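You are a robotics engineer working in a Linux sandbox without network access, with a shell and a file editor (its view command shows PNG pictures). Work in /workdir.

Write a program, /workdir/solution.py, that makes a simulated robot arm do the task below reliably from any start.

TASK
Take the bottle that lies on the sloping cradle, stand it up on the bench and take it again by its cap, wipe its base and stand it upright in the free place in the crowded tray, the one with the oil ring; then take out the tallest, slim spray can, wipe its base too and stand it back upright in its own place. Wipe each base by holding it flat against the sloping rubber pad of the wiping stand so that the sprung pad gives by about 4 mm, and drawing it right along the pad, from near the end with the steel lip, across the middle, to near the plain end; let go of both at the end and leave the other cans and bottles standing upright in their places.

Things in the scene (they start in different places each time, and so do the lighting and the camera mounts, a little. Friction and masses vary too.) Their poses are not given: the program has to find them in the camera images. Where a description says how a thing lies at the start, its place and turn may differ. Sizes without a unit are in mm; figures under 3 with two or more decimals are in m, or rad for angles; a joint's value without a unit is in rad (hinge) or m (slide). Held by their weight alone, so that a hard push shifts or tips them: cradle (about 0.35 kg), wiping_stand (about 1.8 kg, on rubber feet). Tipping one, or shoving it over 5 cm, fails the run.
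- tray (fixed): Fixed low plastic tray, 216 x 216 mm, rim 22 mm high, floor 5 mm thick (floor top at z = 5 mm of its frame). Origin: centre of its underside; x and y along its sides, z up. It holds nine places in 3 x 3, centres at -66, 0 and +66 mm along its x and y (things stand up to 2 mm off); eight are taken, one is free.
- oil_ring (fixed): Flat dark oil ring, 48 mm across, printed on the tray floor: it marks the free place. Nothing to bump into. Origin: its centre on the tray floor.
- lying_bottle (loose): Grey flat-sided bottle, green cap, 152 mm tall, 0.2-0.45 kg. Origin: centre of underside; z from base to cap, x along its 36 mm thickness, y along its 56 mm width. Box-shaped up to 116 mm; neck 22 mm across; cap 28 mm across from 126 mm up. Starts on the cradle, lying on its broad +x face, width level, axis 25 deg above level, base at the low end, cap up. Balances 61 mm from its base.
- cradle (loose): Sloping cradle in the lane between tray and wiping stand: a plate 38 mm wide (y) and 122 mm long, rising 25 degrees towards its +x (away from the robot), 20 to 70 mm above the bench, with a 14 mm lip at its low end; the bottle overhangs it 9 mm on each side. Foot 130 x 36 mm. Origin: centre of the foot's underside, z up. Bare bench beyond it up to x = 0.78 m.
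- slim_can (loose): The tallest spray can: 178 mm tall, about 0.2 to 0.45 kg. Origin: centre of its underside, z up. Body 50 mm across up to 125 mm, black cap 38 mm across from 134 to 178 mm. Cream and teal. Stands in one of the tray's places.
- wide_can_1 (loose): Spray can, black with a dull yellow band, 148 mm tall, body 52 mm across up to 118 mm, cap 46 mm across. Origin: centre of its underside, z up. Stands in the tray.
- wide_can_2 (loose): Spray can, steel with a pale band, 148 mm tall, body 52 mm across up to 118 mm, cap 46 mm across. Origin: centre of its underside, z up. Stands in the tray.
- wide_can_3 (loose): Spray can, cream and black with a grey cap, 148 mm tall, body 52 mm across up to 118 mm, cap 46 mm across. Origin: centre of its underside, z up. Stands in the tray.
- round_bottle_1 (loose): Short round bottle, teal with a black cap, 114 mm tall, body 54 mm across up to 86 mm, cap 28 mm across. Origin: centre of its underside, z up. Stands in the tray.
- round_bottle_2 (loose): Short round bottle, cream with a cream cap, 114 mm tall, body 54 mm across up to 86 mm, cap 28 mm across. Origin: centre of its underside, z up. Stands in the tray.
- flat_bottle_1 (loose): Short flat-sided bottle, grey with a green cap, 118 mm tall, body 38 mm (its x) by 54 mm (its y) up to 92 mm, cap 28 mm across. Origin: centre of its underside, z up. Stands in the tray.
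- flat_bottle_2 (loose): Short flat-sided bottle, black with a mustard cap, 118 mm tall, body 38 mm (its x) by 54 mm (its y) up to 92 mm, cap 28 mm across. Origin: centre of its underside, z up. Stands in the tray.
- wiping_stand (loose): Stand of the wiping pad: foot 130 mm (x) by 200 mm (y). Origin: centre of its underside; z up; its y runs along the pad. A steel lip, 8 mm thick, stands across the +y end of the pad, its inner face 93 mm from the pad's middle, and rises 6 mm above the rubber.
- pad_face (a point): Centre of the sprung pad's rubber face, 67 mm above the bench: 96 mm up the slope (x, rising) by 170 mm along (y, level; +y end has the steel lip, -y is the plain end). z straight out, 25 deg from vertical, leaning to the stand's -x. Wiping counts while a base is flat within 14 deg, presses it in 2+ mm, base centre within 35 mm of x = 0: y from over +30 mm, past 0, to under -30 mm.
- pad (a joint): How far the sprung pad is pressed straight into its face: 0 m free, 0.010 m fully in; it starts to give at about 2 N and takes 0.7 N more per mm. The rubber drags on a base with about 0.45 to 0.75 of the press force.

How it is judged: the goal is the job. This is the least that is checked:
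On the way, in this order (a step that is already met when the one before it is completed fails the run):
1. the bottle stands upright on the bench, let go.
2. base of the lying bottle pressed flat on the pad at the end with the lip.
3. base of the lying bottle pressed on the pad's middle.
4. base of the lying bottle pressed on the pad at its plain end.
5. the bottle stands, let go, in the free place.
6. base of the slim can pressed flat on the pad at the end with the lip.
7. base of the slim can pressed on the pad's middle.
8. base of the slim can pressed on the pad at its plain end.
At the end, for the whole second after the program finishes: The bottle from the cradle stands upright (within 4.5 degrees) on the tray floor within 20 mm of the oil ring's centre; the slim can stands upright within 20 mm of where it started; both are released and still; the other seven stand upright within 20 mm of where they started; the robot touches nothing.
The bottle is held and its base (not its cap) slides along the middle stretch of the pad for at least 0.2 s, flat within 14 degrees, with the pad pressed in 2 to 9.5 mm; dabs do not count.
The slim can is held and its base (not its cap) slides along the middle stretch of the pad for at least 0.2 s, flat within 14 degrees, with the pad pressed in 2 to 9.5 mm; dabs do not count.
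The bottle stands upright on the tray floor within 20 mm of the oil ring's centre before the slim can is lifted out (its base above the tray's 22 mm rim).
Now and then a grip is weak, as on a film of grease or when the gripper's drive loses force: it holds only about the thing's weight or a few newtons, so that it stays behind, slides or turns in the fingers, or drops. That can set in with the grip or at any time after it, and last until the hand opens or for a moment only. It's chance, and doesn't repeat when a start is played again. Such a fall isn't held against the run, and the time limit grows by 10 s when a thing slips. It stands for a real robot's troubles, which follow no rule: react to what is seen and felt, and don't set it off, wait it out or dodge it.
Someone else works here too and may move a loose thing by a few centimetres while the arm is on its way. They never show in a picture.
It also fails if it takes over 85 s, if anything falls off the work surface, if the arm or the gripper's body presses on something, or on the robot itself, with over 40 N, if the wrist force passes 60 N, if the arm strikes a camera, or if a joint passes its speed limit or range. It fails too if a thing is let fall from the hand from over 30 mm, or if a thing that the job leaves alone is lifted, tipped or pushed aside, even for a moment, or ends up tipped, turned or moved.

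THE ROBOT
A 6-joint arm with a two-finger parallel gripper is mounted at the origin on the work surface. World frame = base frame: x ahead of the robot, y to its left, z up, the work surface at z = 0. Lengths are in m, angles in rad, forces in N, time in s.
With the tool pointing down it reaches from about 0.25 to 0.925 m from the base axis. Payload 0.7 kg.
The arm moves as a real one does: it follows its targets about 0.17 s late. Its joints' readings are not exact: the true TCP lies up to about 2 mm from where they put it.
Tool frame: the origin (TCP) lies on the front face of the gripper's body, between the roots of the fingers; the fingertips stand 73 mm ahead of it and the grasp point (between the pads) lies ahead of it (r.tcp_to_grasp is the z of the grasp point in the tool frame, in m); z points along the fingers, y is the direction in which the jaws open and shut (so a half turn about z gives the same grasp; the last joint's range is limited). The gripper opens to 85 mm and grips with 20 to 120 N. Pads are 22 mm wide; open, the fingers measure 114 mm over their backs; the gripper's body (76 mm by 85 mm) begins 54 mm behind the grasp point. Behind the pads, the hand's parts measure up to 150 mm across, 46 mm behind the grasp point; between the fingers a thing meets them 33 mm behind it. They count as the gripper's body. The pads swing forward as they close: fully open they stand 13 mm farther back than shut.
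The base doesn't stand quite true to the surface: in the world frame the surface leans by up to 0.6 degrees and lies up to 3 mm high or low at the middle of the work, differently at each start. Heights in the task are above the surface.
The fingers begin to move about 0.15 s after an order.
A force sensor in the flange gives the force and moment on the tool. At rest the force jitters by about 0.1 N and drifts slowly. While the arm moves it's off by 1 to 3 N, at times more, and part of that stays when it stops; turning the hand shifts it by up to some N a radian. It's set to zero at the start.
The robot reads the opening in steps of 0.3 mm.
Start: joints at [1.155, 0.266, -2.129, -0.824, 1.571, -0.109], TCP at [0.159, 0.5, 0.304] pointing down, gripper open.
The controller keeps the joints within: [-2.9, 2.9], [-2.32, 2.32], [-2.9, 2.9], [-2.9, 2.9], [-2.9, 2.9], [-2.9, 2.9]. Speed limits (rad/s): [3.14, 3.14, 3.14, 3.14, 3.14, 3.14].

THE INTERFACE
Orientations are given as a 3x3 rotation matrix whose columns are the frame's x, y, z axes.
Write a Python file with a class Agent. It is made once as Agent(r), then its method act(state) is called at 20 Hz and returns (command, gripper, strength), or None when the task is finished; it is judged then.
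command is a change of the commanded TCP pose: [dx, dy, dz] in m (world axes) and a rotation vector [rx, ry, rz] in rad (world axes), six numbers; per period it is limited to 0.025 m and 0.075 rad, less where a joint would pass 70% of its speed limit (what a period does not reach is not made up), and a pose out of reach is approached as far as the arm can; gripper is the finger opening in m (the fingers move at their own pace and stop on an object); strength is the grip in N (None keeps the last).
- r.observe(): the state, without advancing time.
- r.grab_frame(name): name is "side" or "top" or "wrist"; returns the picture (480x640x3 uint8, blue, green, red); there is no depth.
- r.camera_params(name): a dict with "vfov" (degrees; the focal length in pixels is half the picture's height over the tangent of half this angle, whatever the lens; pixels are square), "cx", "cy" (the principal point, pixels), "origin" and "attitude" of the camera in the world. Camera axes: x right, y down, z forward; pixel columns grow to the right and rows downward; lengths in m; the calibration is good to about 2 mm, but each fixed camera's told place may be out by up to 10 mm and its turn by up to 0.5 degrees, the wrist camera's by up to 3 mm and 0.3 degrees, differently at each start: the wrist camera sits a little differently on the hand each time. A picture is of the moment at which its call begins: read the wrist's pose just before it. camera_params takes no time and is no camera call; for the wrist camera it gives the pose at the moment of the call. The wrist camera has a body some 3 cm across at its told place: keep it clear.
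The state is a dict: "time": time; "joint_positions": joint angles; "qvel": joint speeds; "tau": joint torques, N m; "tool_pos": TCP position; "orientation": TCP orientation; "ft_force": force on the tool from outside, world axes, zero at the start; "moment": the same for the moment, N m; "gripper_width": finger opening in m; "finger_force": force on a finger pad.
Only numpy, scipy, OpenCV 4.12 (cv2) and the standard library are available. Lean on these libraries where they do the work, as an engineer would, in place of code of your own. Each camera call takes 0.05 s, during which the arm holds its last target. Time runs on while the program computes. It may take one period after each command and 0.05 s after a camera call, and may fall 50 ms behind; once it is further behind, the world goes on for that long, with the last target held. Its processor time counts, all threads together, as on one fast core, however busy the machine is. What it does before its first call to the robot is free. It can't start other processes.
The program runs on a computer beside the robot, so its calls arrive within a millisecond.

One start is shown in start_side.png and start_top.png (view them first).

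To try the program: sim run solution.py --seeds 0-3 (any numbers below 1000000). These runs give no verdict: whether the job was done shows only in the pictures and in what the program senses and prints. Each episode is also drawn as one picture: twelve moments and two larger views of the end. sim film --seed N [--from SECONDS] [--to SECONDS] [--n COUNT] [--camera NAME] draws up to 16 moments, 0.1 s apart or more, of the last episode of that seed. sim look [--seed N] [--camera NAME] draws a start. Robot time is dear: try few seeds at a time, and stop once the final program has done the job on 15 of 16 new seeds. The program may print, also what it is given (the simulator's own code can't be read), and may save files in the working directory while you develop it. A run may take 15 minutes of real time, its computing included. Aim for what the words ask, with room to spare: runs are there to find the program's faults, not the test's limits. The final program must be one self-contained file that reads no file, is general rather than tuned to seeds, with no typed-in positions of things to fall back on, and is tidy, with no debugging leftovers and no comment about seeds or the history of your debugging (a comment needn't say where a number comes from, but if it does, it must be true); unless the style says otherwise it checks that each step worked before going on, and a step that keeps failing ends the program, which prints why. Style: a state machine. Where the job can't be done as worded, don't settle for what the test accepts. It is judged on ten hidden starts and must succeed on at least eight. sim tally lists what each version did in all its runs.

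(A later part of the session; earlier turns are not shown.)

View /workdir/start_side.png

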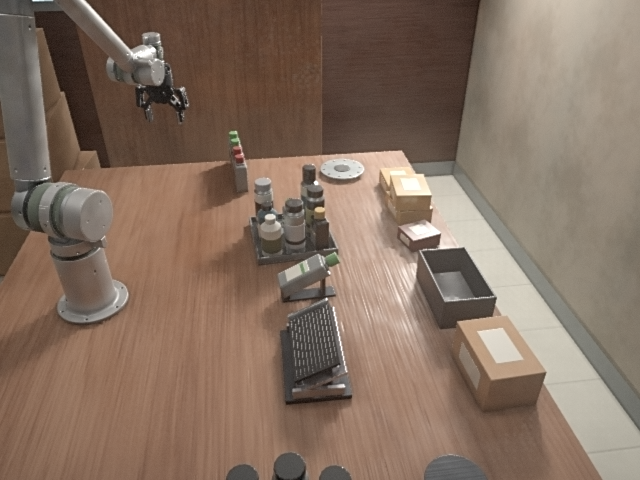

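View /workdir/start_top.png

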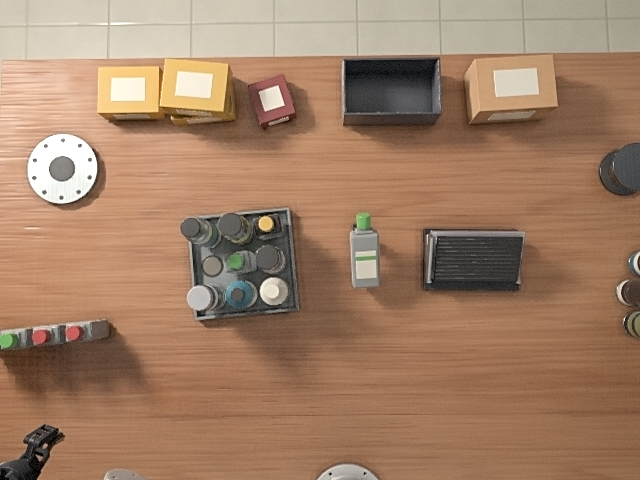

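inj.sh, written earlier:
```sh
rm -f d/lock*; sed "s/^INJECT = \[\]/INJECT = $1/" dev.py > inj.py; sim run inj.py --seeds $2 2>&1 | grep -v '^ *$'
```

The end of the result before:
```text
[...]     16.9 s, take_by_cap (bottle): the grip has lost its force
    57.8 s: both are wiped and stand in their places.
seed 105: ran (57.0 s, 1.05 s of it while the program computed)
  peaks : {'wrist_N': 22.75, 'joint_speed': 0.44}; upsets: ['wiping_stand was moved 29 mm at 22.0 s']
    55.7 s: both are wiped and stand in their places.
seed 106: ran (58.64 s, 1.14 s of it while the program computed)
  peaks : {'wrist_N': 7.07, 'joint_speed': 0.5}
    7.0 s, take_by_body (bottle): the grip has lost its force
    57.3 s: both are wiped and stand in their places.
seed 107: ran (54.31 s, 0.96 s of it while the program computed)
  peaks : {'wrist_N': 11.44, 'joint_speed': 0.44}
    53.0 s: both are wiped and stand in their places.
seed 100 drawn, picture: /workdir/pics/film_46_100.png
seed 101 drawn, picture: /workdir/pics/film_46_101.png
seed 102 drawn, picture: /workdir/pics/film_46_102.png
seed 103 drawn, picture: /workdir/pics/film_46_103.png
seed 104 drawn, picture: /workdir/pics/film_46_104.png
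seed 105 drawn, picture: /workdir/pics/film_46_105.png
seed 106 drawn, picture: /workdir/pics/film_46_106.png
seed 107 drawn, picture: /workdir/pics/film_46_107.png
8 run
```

```bash
cd /workdir && ls pics | grep film_46; python3 -c "
import cv2,numpy as np
ims=[cv2.imread(f'pics/film_46_{s}.png') for s in range(100,108)]
print(ims[0].shape)
c=[i[675:] for i in ims]
cv2.imwrite('m1.png',np.vstack(c[:4]));cv2.imwrite('m2.png',np.vstack(c[4:]))
"; sim tally solution.py | tail -15
```

View /workdir/m1.png

View /workdir/m2.png

```text
film_46_100.png
film_46_101.png
film_46_102.png
film_46_103.png
film_46_104.png
film_46_105.png
film_46_106.png
film_46_107.png
(1125, 1200, 3)
version 1, p0.py: 1 runs, on seeds 0; peak wrist force 1 N, highest fall 0 mm, largest shift of a thing to be left alone 0 mm
version 2, p1.py: 4 runs, on seeds 0-3; peak wrist force 1 N, highest fall 0 mm, largest shift of a thing to be left alone 0 mm
version 3, p1.py: 5 runs, on seeds 1-5; peak wrist force 1 N, highest fall 0 mm, largest shift of a thing to be left alone 0 mm
version 4, dev.py: 2 runs, on seeds 0-1; peak wrist force 10 N, highest fall 0 mm, largest shift of a thing to be left alone 2 mm
version 5, dev.py: 4 runs, on seeds 0,2-4; peak wrist force 37 N, highest fall 98 mm, largest shift of a thing to be left alone 19 mm
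version 6, inj.py: 4 runs, on seeds 5-8; peak wrist force 20 N, highest fall 68 mm, largest shift of a thing to be left alone 880 mm
version 7, dev.py: 8 runs, on seeds 10-17; peak wrist force 33 N, highest fall 0 mm, largest shift of a thing to be left alone 4 mm
version 8, inj.py: 6 runs, on seeds 20-25; peak wrist force 21 N, highest fall 108 mm, largest shift of a thing to be left alone 611 mm
version 9, inj.py: 1 runs, on seeds 22; peak wrist force 20 N, highest fall 67 mm, largest shift of a thing to be left alone 198 mm
version 10, inj.py: 3 runs, on seeds 23,25-26; peak wrist force 19 N, highest fall 90 mm, largest shift of a thing to be left alone 155 mm
version 11, solution.py as it stands: 8 runs, on seeds 100-107; peak wrist force 23 N, highest fall 0 mm, largest shift of a thing to be left alone 2 mm
```

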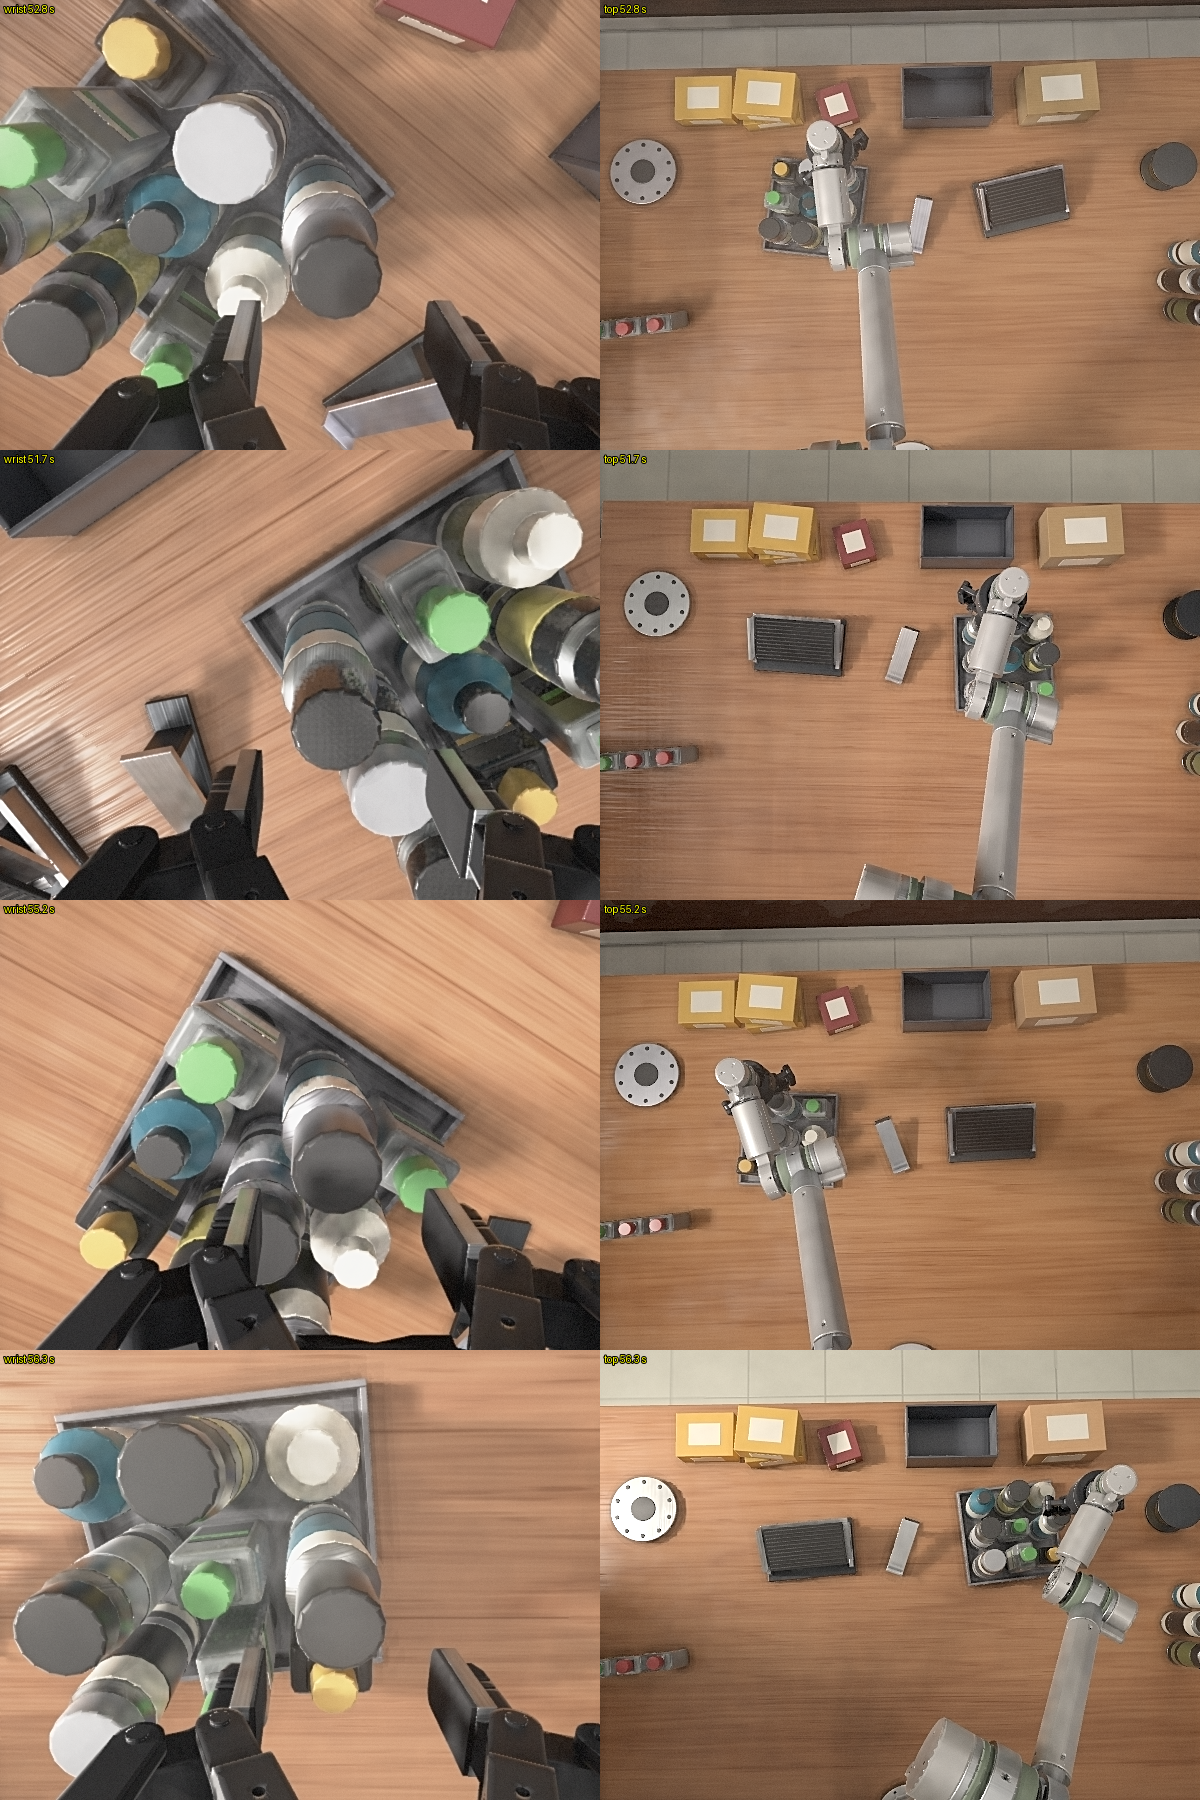

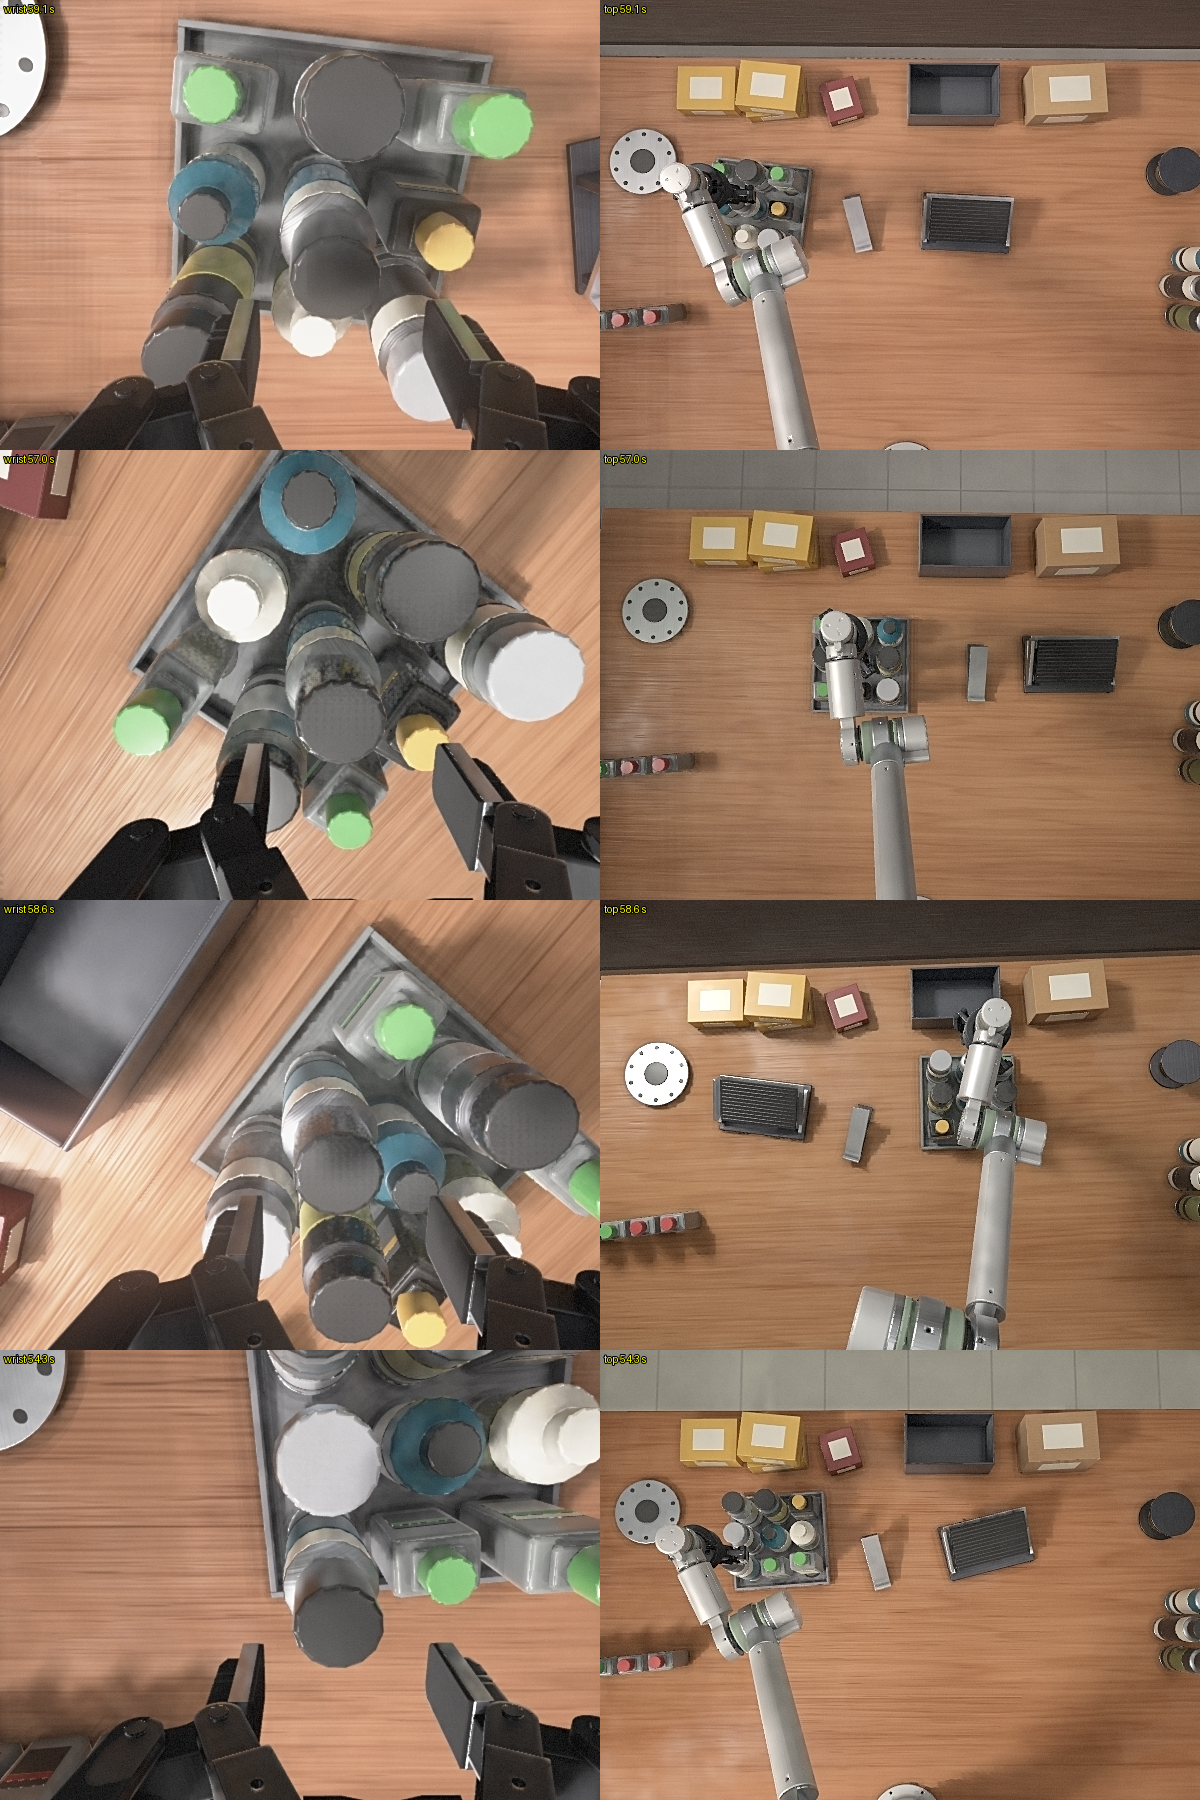

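```bash
cd /workdir && sim run solution.py --seeds 108-115 2>&1 | tee final2.log | cut -c1-220
```

```bash
cd /workdir && sim tally --help 2>&1 | head; sim tally | cut -c1-220; ls -lt --time-style=full-iso pics | head -70; ls -lt --time-style=full-iso d | head -60; cat rv.py | head -60; cat inj.sh
```

```text
seed 108: ran (56.52 s, 1.57 s of it while the program computed)
  peaks (forces smoothed over 0.04 s; joint_speed as a share of its limit): {'wrist_N': 12.75, 'joint_speed': 0.48}; upsets: ['wiping_stand was moved 27 mm at 5.2 s']
  printed:
    55.2 s: both are wiped and stand in their places.
seed 109: ran (55.39 s, 0.79 s of it while the program computed)
  peaks (forces smoothed over 0.04 s; joint_speed as a share of its limit): {'wrist_N': 11.63, 'joint_speed': 0.47}
  printed:
    54.1 s: both are wiped and stand in their places.
seed 110: ran (55.34 s, 1.24 s of it while the program computed)
  peaks (forces smoothed over 0.04 s; joint_speed as a share of its limit): {'wrist_N': 29.4, 'joint_speed': 0.54}
  printed:
    54.0 s: both are wiped and stand in their places.
seed 111: ran (58.53 s, 0.78 s of it while the program computed)
  peaks (forces smoothed over 0.04 s; joint_speed as a share of its limit): {'wrist_N': 7.24, 'joint_speed': 0.44}
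  printed:
    16.5 s, take_by_cap (bottle): the grip has lost its force
    57.2 s: both are wiped and stand in their places.
seed 112: ran (53.75 s, 1.3 s of it while the program computed)
  peaks (forces smoothed over 0.04 s; joint_speed as a share of its limit): {'wrist_N': 8.17, 'joint_speed': 0.42}
  printed:
    52.5 s: both are wiped and stand in their places.
seed 113: ran (52.96 s, 0.81 s of it while the program computed)
  peaks (forces smoothed over 0.04 s; joint_speed as a share of its limit): {'wrist_N': 21.16, 'joint_speed': 0.5}
  printed:
    51.7 s: both are wiped and stand in their places.
seed 114: ran (55.85 s, 0.85 s of it while the program computed)
  peaks (forces smoothed over 0.04 s; joint_speed as a share of its limit): {'wrist_N': 9.24, 'joint_speed': 0.48}
  printed:
    54.5 s: both are wiped and stand in their places.
seed 115: ran (59.98 s, 1.88 s of it while the program computed)
  peaks (forces smoothed over 0.04 s; joint_speed as a share of its limit): {'wrist_N': 9.55, 'joint_speed': 0.53}
  printed:
    28.4 s, wipe (bottle): the way leads out of reach
    28.5 s, back_off (bottle): the way leads out of reach
    38.7 s, wipe (bottle): it has slid 7 mm and turned 3 degrees in the fingers
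    50.9 s, wipe (bottle): the way leads out of reach
    54.9 s, wipe (bottle): the way leads out of reach
    58.7 s, wipe (bottle): the way leads out of reach
    Giving up: wipe (bottle) keeps failing: the way leads out of reach.
seed 108 drawn, picture: /workdir/pics/film_54_108.png
seed 109 drawn, picture: /workdir/pics/film_54_109.png
seed 110 drawn, picture: /workdir/pics/film_54_110.png
seed 111 drawn, picture: /workdir/pics/film_54_111.png
seed 112 drawn, picture: /workdir/pics/film_54_112.png
seed 113 drawn, picture: /workdir/pics/film_54_113.png
seed 114 drawn, picture: /workdir/pics/film_54_114.png
seed 115 drawn, picture: /workdir/pics/film_54_115.png
8 run
```

```text
usage: sim tally [-h] [program]

positional arguments:
  program

options:
  -h, --help  show this help message and exit
version 1, p0.py: 1 runs, on seeds 0; peak wrist force 1 N, highest fall 0 mm, largest shift of a thing to be left alone 0 mm
version 2, p1.py: 4 runs, on seeds 0-3; peak wrist force 1 N, highest fall 0 mm, largest shift of a thing to be left alone 0 mm
version 3, p1.py: 5 runs, on seeds 1-5; peak wrist force 1 N, highest fall 0 mm, largest shift of a thing to be left alone 0 mm
version 4, dev.py: 2 runs, on seeds 0-1; peak wrist force 10 N, highest fall 0 mm, largest shift of a thing to be left alone 2 mm
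version 5, dev.py: 4 runs, on seeds 0,2-4; peak wrist force 37 N, highest fall 98 mm, largest shift of a thing to be left alone 19 mm
version 6, inj.py: 4 runs, on seeds 5-8; peak wrist force 20 N, highest fall 68 mm, largest shift of a thing to be left alone 880 mm
version 7, dev.py: 8 runs, on seeds 10-17; peak wrist force 33 N, highest fall 0 mm, largest shift of a thing to be left alone 4 mm
version 8, inj.py: 6 runs, on seeds 20-25; peak wrist force 21 N, highest fall 108 mm, largest shift of a thing to be left alone 611 mm
version 9, inj.py: 1 runs, on seeds 22; peak wrist force 20 N, highest fall 67 mm, largest shift of a thing to be left alone 198 mm
version 10, inj.py: 3 runs, on seeds 23,25-26; peak wrist force 19 N, highest fall 90 mm, largest shift of a thing to be left alone 155 mm
version 11, solution.py as it stands: 16 runs, on seeds 100-115; peak wrist force 29 N, highest fall 0 mm, largest shift of a thing to be left alone 3 mm
total 103008
-rw-r--r-- 1 agent agent 1741222 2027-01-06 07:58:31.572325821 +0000 film_54_115.png
-rw-r--r-- 1 agent agent 1933300 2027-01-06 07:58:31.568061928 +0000 film_54_114.png
-rw-r--r-- 1 agent agent 1843388 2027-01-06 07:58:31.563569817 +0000 film_54_113.png
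-rw-r--r-- 1 agent agent 1866832 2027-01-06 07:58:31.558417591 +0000 film_54_112.png
-rw-r--r-- 1 agent agent 1870098 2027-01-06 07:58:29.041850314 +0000 film_54_111.png
-rw-r--r-- 1 agent agent 1849868 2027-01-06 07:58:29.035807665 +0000 film_54_110.png
-rw-r--r-- 1 agent agent 1848112 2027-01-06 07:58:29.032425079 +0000 film_54_109.png
-rw-r--r-- 1 agent agent 1883160 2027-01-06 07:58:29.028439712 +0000 film_54_108.png
-rw-r--r-- 1 agent agent 1862620 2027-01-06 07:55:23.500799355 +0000 film_46_107.png
-rw-r--r-- 1 agent agent 1884343 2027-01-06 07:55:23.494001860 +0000 film_46_106.png
-rw-r--r-- 1 agent agent 1932612 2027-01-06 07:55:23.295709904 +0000 film_46_105.png
-rw-r--r-- 1 agent agent 1833798 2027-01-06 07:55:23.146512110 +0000 film_46_104.png
-rw-r--r-- 1 agent agent 1816029 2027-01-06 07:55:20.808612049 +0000 film_46_103.png
-rw-r--r-- 1 agent agent 1866074 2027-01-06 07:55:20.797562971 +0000 film_46_102.png
-rw-r--r-- 1 agent agent 1893544 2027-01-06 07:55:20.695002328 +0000 film_46_101.png
-rw-r--r-- 1 agent agent 1869644 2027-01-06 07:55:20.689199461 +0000 film_46_100.png
-rw-r--r-- 1 agent agent 1189648 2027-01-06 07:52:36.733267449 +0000 part_2_24.png
-rw-r--r-- 1 agent agent 1915991 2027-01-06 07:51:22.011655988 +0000 film_38_26.png
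-rw-r--r-- 1 agent agent 1874521 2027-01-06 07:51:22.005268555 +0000 film_38_25.png
-rw-r--r-- 1 agent agent 1885186 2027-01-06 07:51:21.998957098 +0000 film_38_23.png
-rw-r--r-- 1 agent agent 1881531 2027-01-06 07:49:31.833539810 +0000 film_35_22.png
-rw-r--r-- 1 agent agent 1799262 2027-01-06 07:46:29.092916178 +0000 film_34_25.png
-rw-r--r-- 1 agent agent 1849365 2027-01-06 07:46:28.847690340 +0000 film_34_24.png
-rw-r--r-- 1 agent agent 1785434 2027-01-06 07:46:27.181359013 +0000 film_34_23.png
-rw-r--r-- 1 agent agent 1832032 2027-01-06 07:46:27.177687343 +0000 film_34_22.png
-rw-r--r-- 1 agent agent 1878219 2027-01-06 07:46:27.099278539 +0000 film_34_21.png
-rw-r--r-- 1 agent agent 1885249 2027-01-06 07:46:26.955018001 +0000 film_34_20.png
-rw-r--r-- 1 agent agent 1878427 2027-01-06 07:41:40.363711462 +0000 film_28_17.png
-rw-r--r-- 1 agent agent 1839925 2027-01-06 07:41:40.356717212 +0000 film_28_16.png
-rw-r--r-- 1 agent agent 1799589 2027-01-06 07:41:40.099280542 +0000 film_28_15.png
-rw-r--r-- 1 agent agent 1764827 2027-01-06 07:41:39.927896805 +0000 film_28_14.png
-rw-r--r-- 1 agent agent 1834768 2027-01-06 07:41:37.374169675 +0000 film_28_13.png
-rw-r--r-- 1 agent agent 1837561 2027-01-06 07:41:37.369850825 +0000 film_28_12.png
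-rw-r--r-- 1 agent agent 1847444 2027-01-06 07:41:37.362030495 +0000 film_28_11.png
-rw-r--r-- 1 agent agent 1791600 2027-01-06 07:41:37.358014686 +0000 film_28_10.png
-rw-r--r-- 1 agent agent 1579070 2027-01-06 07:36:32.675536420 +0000 part_1_8.png
-rw-r--r-- 1 agent agent 1865088 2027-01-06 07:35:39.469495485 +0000 film_20_8.png
-rw-r--r-- 1 agent agent 1755347 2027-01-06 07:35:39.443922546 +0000 film_20_7.png
-rw-r--r-- 1 agent agent 1667251 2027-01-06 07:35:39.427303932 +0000 film_20_6.png
-rw-r--r-- 1 agent agent 1878322 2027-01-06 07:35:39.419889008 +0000 film_20_5.png
-rw-r--r-- 1 agent agent 1281049 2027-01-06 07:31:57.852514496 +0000 part_0_4.png
-rw-r--r-- 1 agent agent 1815605 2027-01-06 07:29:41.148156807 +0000 film_16_4.png
-rw-r--r-- 1 agent agent 1865755 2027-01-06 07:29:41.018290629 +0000 film_16_3.png
-rw-r--r-- 1 agent agent 1839862 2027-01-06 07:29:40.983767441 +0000 film_16_2.png
-rw-r--r-- 1 agent agent 1872330 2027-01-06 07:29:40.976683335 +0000 film_16_0.png
-rw-r--r-- 1 agent agent 1884780 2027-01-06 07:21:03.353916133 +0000 film_12_1.png
-rw-r--r-- 1 agent agent 1755219 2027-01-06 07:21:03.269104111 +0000 film_12_0.png
-rw-r--r-- 1 agent agent 1763960 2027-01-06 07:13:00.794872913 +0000 film_10_5.png
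-rw-r--r-- 1 agent agent 1707093 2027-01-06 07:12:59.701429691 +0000 film_10_4.png
-rw-r--r-- 1 agent agent 1699576 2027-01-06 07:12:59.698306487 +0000 film_10_3.png
-rw-r--r-- 1 agent agent 1696662 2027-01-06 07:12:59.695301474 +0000 film_10_2.png
-rw-r--r-- 1 agent agent 1741834 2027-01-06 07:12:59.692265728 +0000 film_10_1.png
-rw-r--r-- 1 agent agent 1676092 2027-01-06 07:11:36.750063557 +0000 film_5_3.png
-rw-r--r-- 1 agent agent 1626853 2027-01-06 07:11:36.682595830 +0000 film_5_2.png
-rw-r--r-- 1 agent agent 1671871 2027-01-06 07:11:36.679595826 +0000 film_5_1.png
-rw-r--r-- 1 agent agent 1719572 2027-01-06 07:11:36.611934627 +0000 film_5_0.png
-rw-r--r-- 1 agent agent 1584055 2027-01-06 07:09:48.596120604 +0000 film_1_0.png
-rw-r--r-- 1 agent agent  391671 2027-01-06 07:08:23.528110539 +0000 look_8.png
-rw-r--r-- 1 agent agent  376655 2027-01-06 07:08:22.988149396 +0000 look_7.png
-rw-r--r-- 1 agent agent  417722 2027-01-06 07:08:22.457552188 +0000 look_6.png
-rw-r--r-- 1 agent agent  403856 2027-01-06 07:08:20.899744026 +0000 look_5.png
-rw-r--r-- 1 agent agent  405600 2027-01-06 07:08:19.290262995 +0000 look_4.png
-rw-r--r-- 1 agent agent  416864 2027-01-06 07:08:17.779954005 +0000 look_3.png
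-rw-r--r-- 1 agent agent  413699 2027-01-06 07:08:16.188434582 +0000 look_2.png
-rw-r--r-- 1 agent agent  404636 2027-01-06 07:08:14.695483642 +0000 look_1.png
total 813616
-rw-r--r-- 1 agent agent 29962755 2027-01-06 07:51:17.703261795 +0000 r78646.pkl
-rw-r--r-- 1 agent agent 32063526 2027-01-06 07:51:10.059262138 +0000 r77268.pkl
-rw-r--r-- 1 agent agent 28013882 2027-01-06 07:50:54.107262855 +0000 r78460.pkl
-rwxr-xr-x 1 agent agent        0 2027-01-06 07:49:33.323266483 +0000 lock2
-rwxr-xr-x 1 agent agent        0 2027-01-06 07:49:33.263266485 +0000 lock1
-rwxr-xr-x 1 agent agent        0 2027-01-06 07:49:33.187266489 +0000 lock0
-rw-r--r-- 1 agent agent 31080856 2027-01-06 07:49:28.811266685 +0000 r51159.pkl
-rw-r--r-- 1 agent agent 32748666 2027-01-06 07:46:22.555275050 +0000 r83392.pkl
-rw-r--r-- 1 agent agent 25926460 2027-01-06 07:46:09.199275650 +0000 r19601.pkl
-rw-r--r-- 1 agent agent 34770859 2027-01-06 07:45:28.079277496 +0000 r80613.pkl
-rw-r--r-- 1 agent agent 25779587 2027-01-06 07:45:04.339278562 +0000 r70155.pkl
-rw-r--r-- 1 agent agent 23000667 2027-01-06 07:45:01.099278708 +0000 r24941.pkl
-rw-r--r-- 1 agent agent 21955401 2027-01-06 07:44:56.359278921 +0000 r55618.pkl
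-rw-r--r-- 1 agent agent 24832778 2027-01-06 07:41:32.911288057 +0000 r12944.pkl
-rw-r--r-- 1 agent agent 23888508 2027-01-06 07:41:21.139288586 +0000 r17798.pkl
-rw-r--r-- 1 agent agent 24890858 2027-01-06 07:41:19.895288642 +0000 r52515.pkl
-rw-r--r-- 1 agent agent 23888498 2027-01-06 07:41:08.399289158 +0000 r76323.pkl
-rw-r--r-- 1 agent agent 34669460 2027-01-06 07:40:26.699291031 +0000 r83056.pkl
-rw-r--r-- 1 agent agent 27772546 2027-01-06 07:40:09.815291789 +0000 r46516.pkl
-rw-r--r-- 1 agent agent 25883128 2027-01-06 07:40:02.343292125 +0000 r6771.pkl
-rw-r--r-- 1 agent agent 24885760 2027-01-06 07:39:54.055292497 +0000 r21993.pkl
-rw-r--r-- 1 agent agent 39828040 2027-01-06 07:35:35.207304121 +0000 r18229.pkl
-rw-r--r-- 1 agent agent 41499971 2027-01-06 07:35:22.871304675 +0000 r5831.pkl
-rw-r--r-- 1 agent agent 31776585 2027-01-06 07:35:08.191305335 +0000 r50864.pkl
-rw-r--r-- 1 agent agent 22683356 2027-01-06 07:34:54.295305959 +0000 r7483.pkl
-rw-r--r-- 1 agent agent 42569454 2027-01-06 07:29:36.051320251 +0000 r40917.pkl
-rw-r--r-- 1 agent agent 26892453 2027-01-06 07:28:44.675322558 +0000 r26782.pkl
-rw-r--r-- 1 agent agent 26877017 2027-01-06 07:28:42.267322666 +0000 r24707.pkl
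-rw-r--r-- 1 agent agent 25869979 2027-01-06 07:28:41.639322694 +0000 r27239.pkl
-rw-r--r-- 1 agent agent 27809892 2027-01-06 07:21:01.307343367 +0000 r76121.pkl
-rw-r--r-- 1 agent agent  6896356 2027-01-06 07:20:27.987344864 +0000 r11884.pkl
-rw-r--r-- 1 agent agent  7379518 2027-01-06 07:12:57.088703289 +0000 v61097.pkl
-rw-r--r-- 1 agent agent  7379518 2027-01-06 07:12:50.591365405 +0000 v90729.pkl
-rw-r--r-- 1 agent agent  7379518 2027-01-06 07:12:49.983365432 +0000 v65747.pkl
-rw-r--r-- 1 agent agent  7379518 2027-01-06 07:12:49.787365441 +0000 v71826.pkl
-rw-r--r-- 1 agent agent  7379518 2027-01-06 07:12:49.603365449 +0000 v93082.pkl
-rw-r--r-- 1 agent agent  7379518 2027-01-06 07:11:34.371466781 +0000 v0.pkl
-rw-r--r-- 1 agent agent    70190 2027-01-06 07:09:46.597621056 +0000 kin.pkl
import sys,pickle
from mont import *
import core; from core import *
from dbg import draw
np.set_printoptions(precision=2,suppress=True,linewidth=170)
def unpk(p):
    im,pose,f,c,h=p
    v=View(im,dict(vfov=2*np.arctan(240/f)/DEG,cx=c[0]+.5,cy=c[1]+.5),pose.copy()); v.hidden=np.unpackbits(h).reshape(480,640); return v
def load(k): return pickle.load(open(f'd/r{k}.pkl','rb'))
def trace(k,a,b,st=1):
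    for l in load(k)[0][::st]:
        if a<=l['time']<=b: print(f"{l['time']:.2f} {l['step']}",l['tool_pos']*1000,(l['target'][:3,3]-l['tool_pos'])*1000,'F',l['ft_force'],'M',l['moment'],f"w {l['gripper_width']*1000:.1f} ff {l['finger_force']:.1f}")
def pics(k,a=0,b=999,kinds=('locate','hold'),f='m.png'):
    I=[]
    for n in load(k)[1]:
        if n[0] in kinds and a<=n[1]<=b:
            v=unpk(n[3]);im=draw(v,[([Part(*p) for p in n[4]],n[5])],c=(320,240),w=640)
            cv2.putText(im,f'{n[1]:.1f} {n[0]} {n[2]} {n[6]:.2f}',(5,20),0,.7,(0,255,255),2);I.append(im)
    mont(I,f,3 if len(I)<13 else 4)
def wipe(k,which=0,st=2):
    L,N=load(k)
    S=[n for n in N if n[0]=='locate' and n[2]=='stand']; t=[l['time'] for l in L if l['step']=='wipe']
    seg=np.split(np.array(t),np.where(np.diff(t)>3)[0]+1)[which]
    s=[n for n in S if n[1]<=seg[-1]][-1]; h=[n for n in N if n[0]=='hold' and n[1]<=s[1]][-1][5]
    P=s[5]@PAD_FACE; F0=None
    for l in L[::st]:
        if s[1]<=l['time']<=seg[-1]:
            T=frame(l['orientation'],l['tool_pos'])@h; B=inv(P)@T; F=P[:3,:3].T@l['ft_force']
            if F0 is None:F0=F
            print(f"{l['time']:.2f}",(B[:3,3]*1000).round(1),(B[:2,2]/DEG).round(1),(F-F0).round(1),l['finger_force'].__round__())
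def show(items,f='m.png'):
  I=[]
  for k,a,b in items:
    for n in load(k)[1]:
      if a<=n[1]<=b:
        if n[0]=='find':
            I.append(draw(unpk(n[2][0]),[((BOTTLE if n[7]=='bottle' else CAN).shape,n[3])] if n[3] is not None else [],c=(320,240),w=640,out=(480,360)))
        elif n[0] in('hold','locate'): I.append(draw(unpk(n[3]),[([Part(*p) for p in n[4]],n[5])],c=(320,240),w=640,out=(480,360)))
        else: continue
        cv2.putText(I[-1],f'{k} {n[1]:.1f} {n[0]}',(5,20),0,.6,(0,255,255),2)
  mont(I,f,4)
rm -f d/lock*; sed "s/^INJECT = \[\]/INJECT = $1/" dev.py > inj.py; sim run inj.py --seeds $2 2>&1 | grep -v '^ *$'
```

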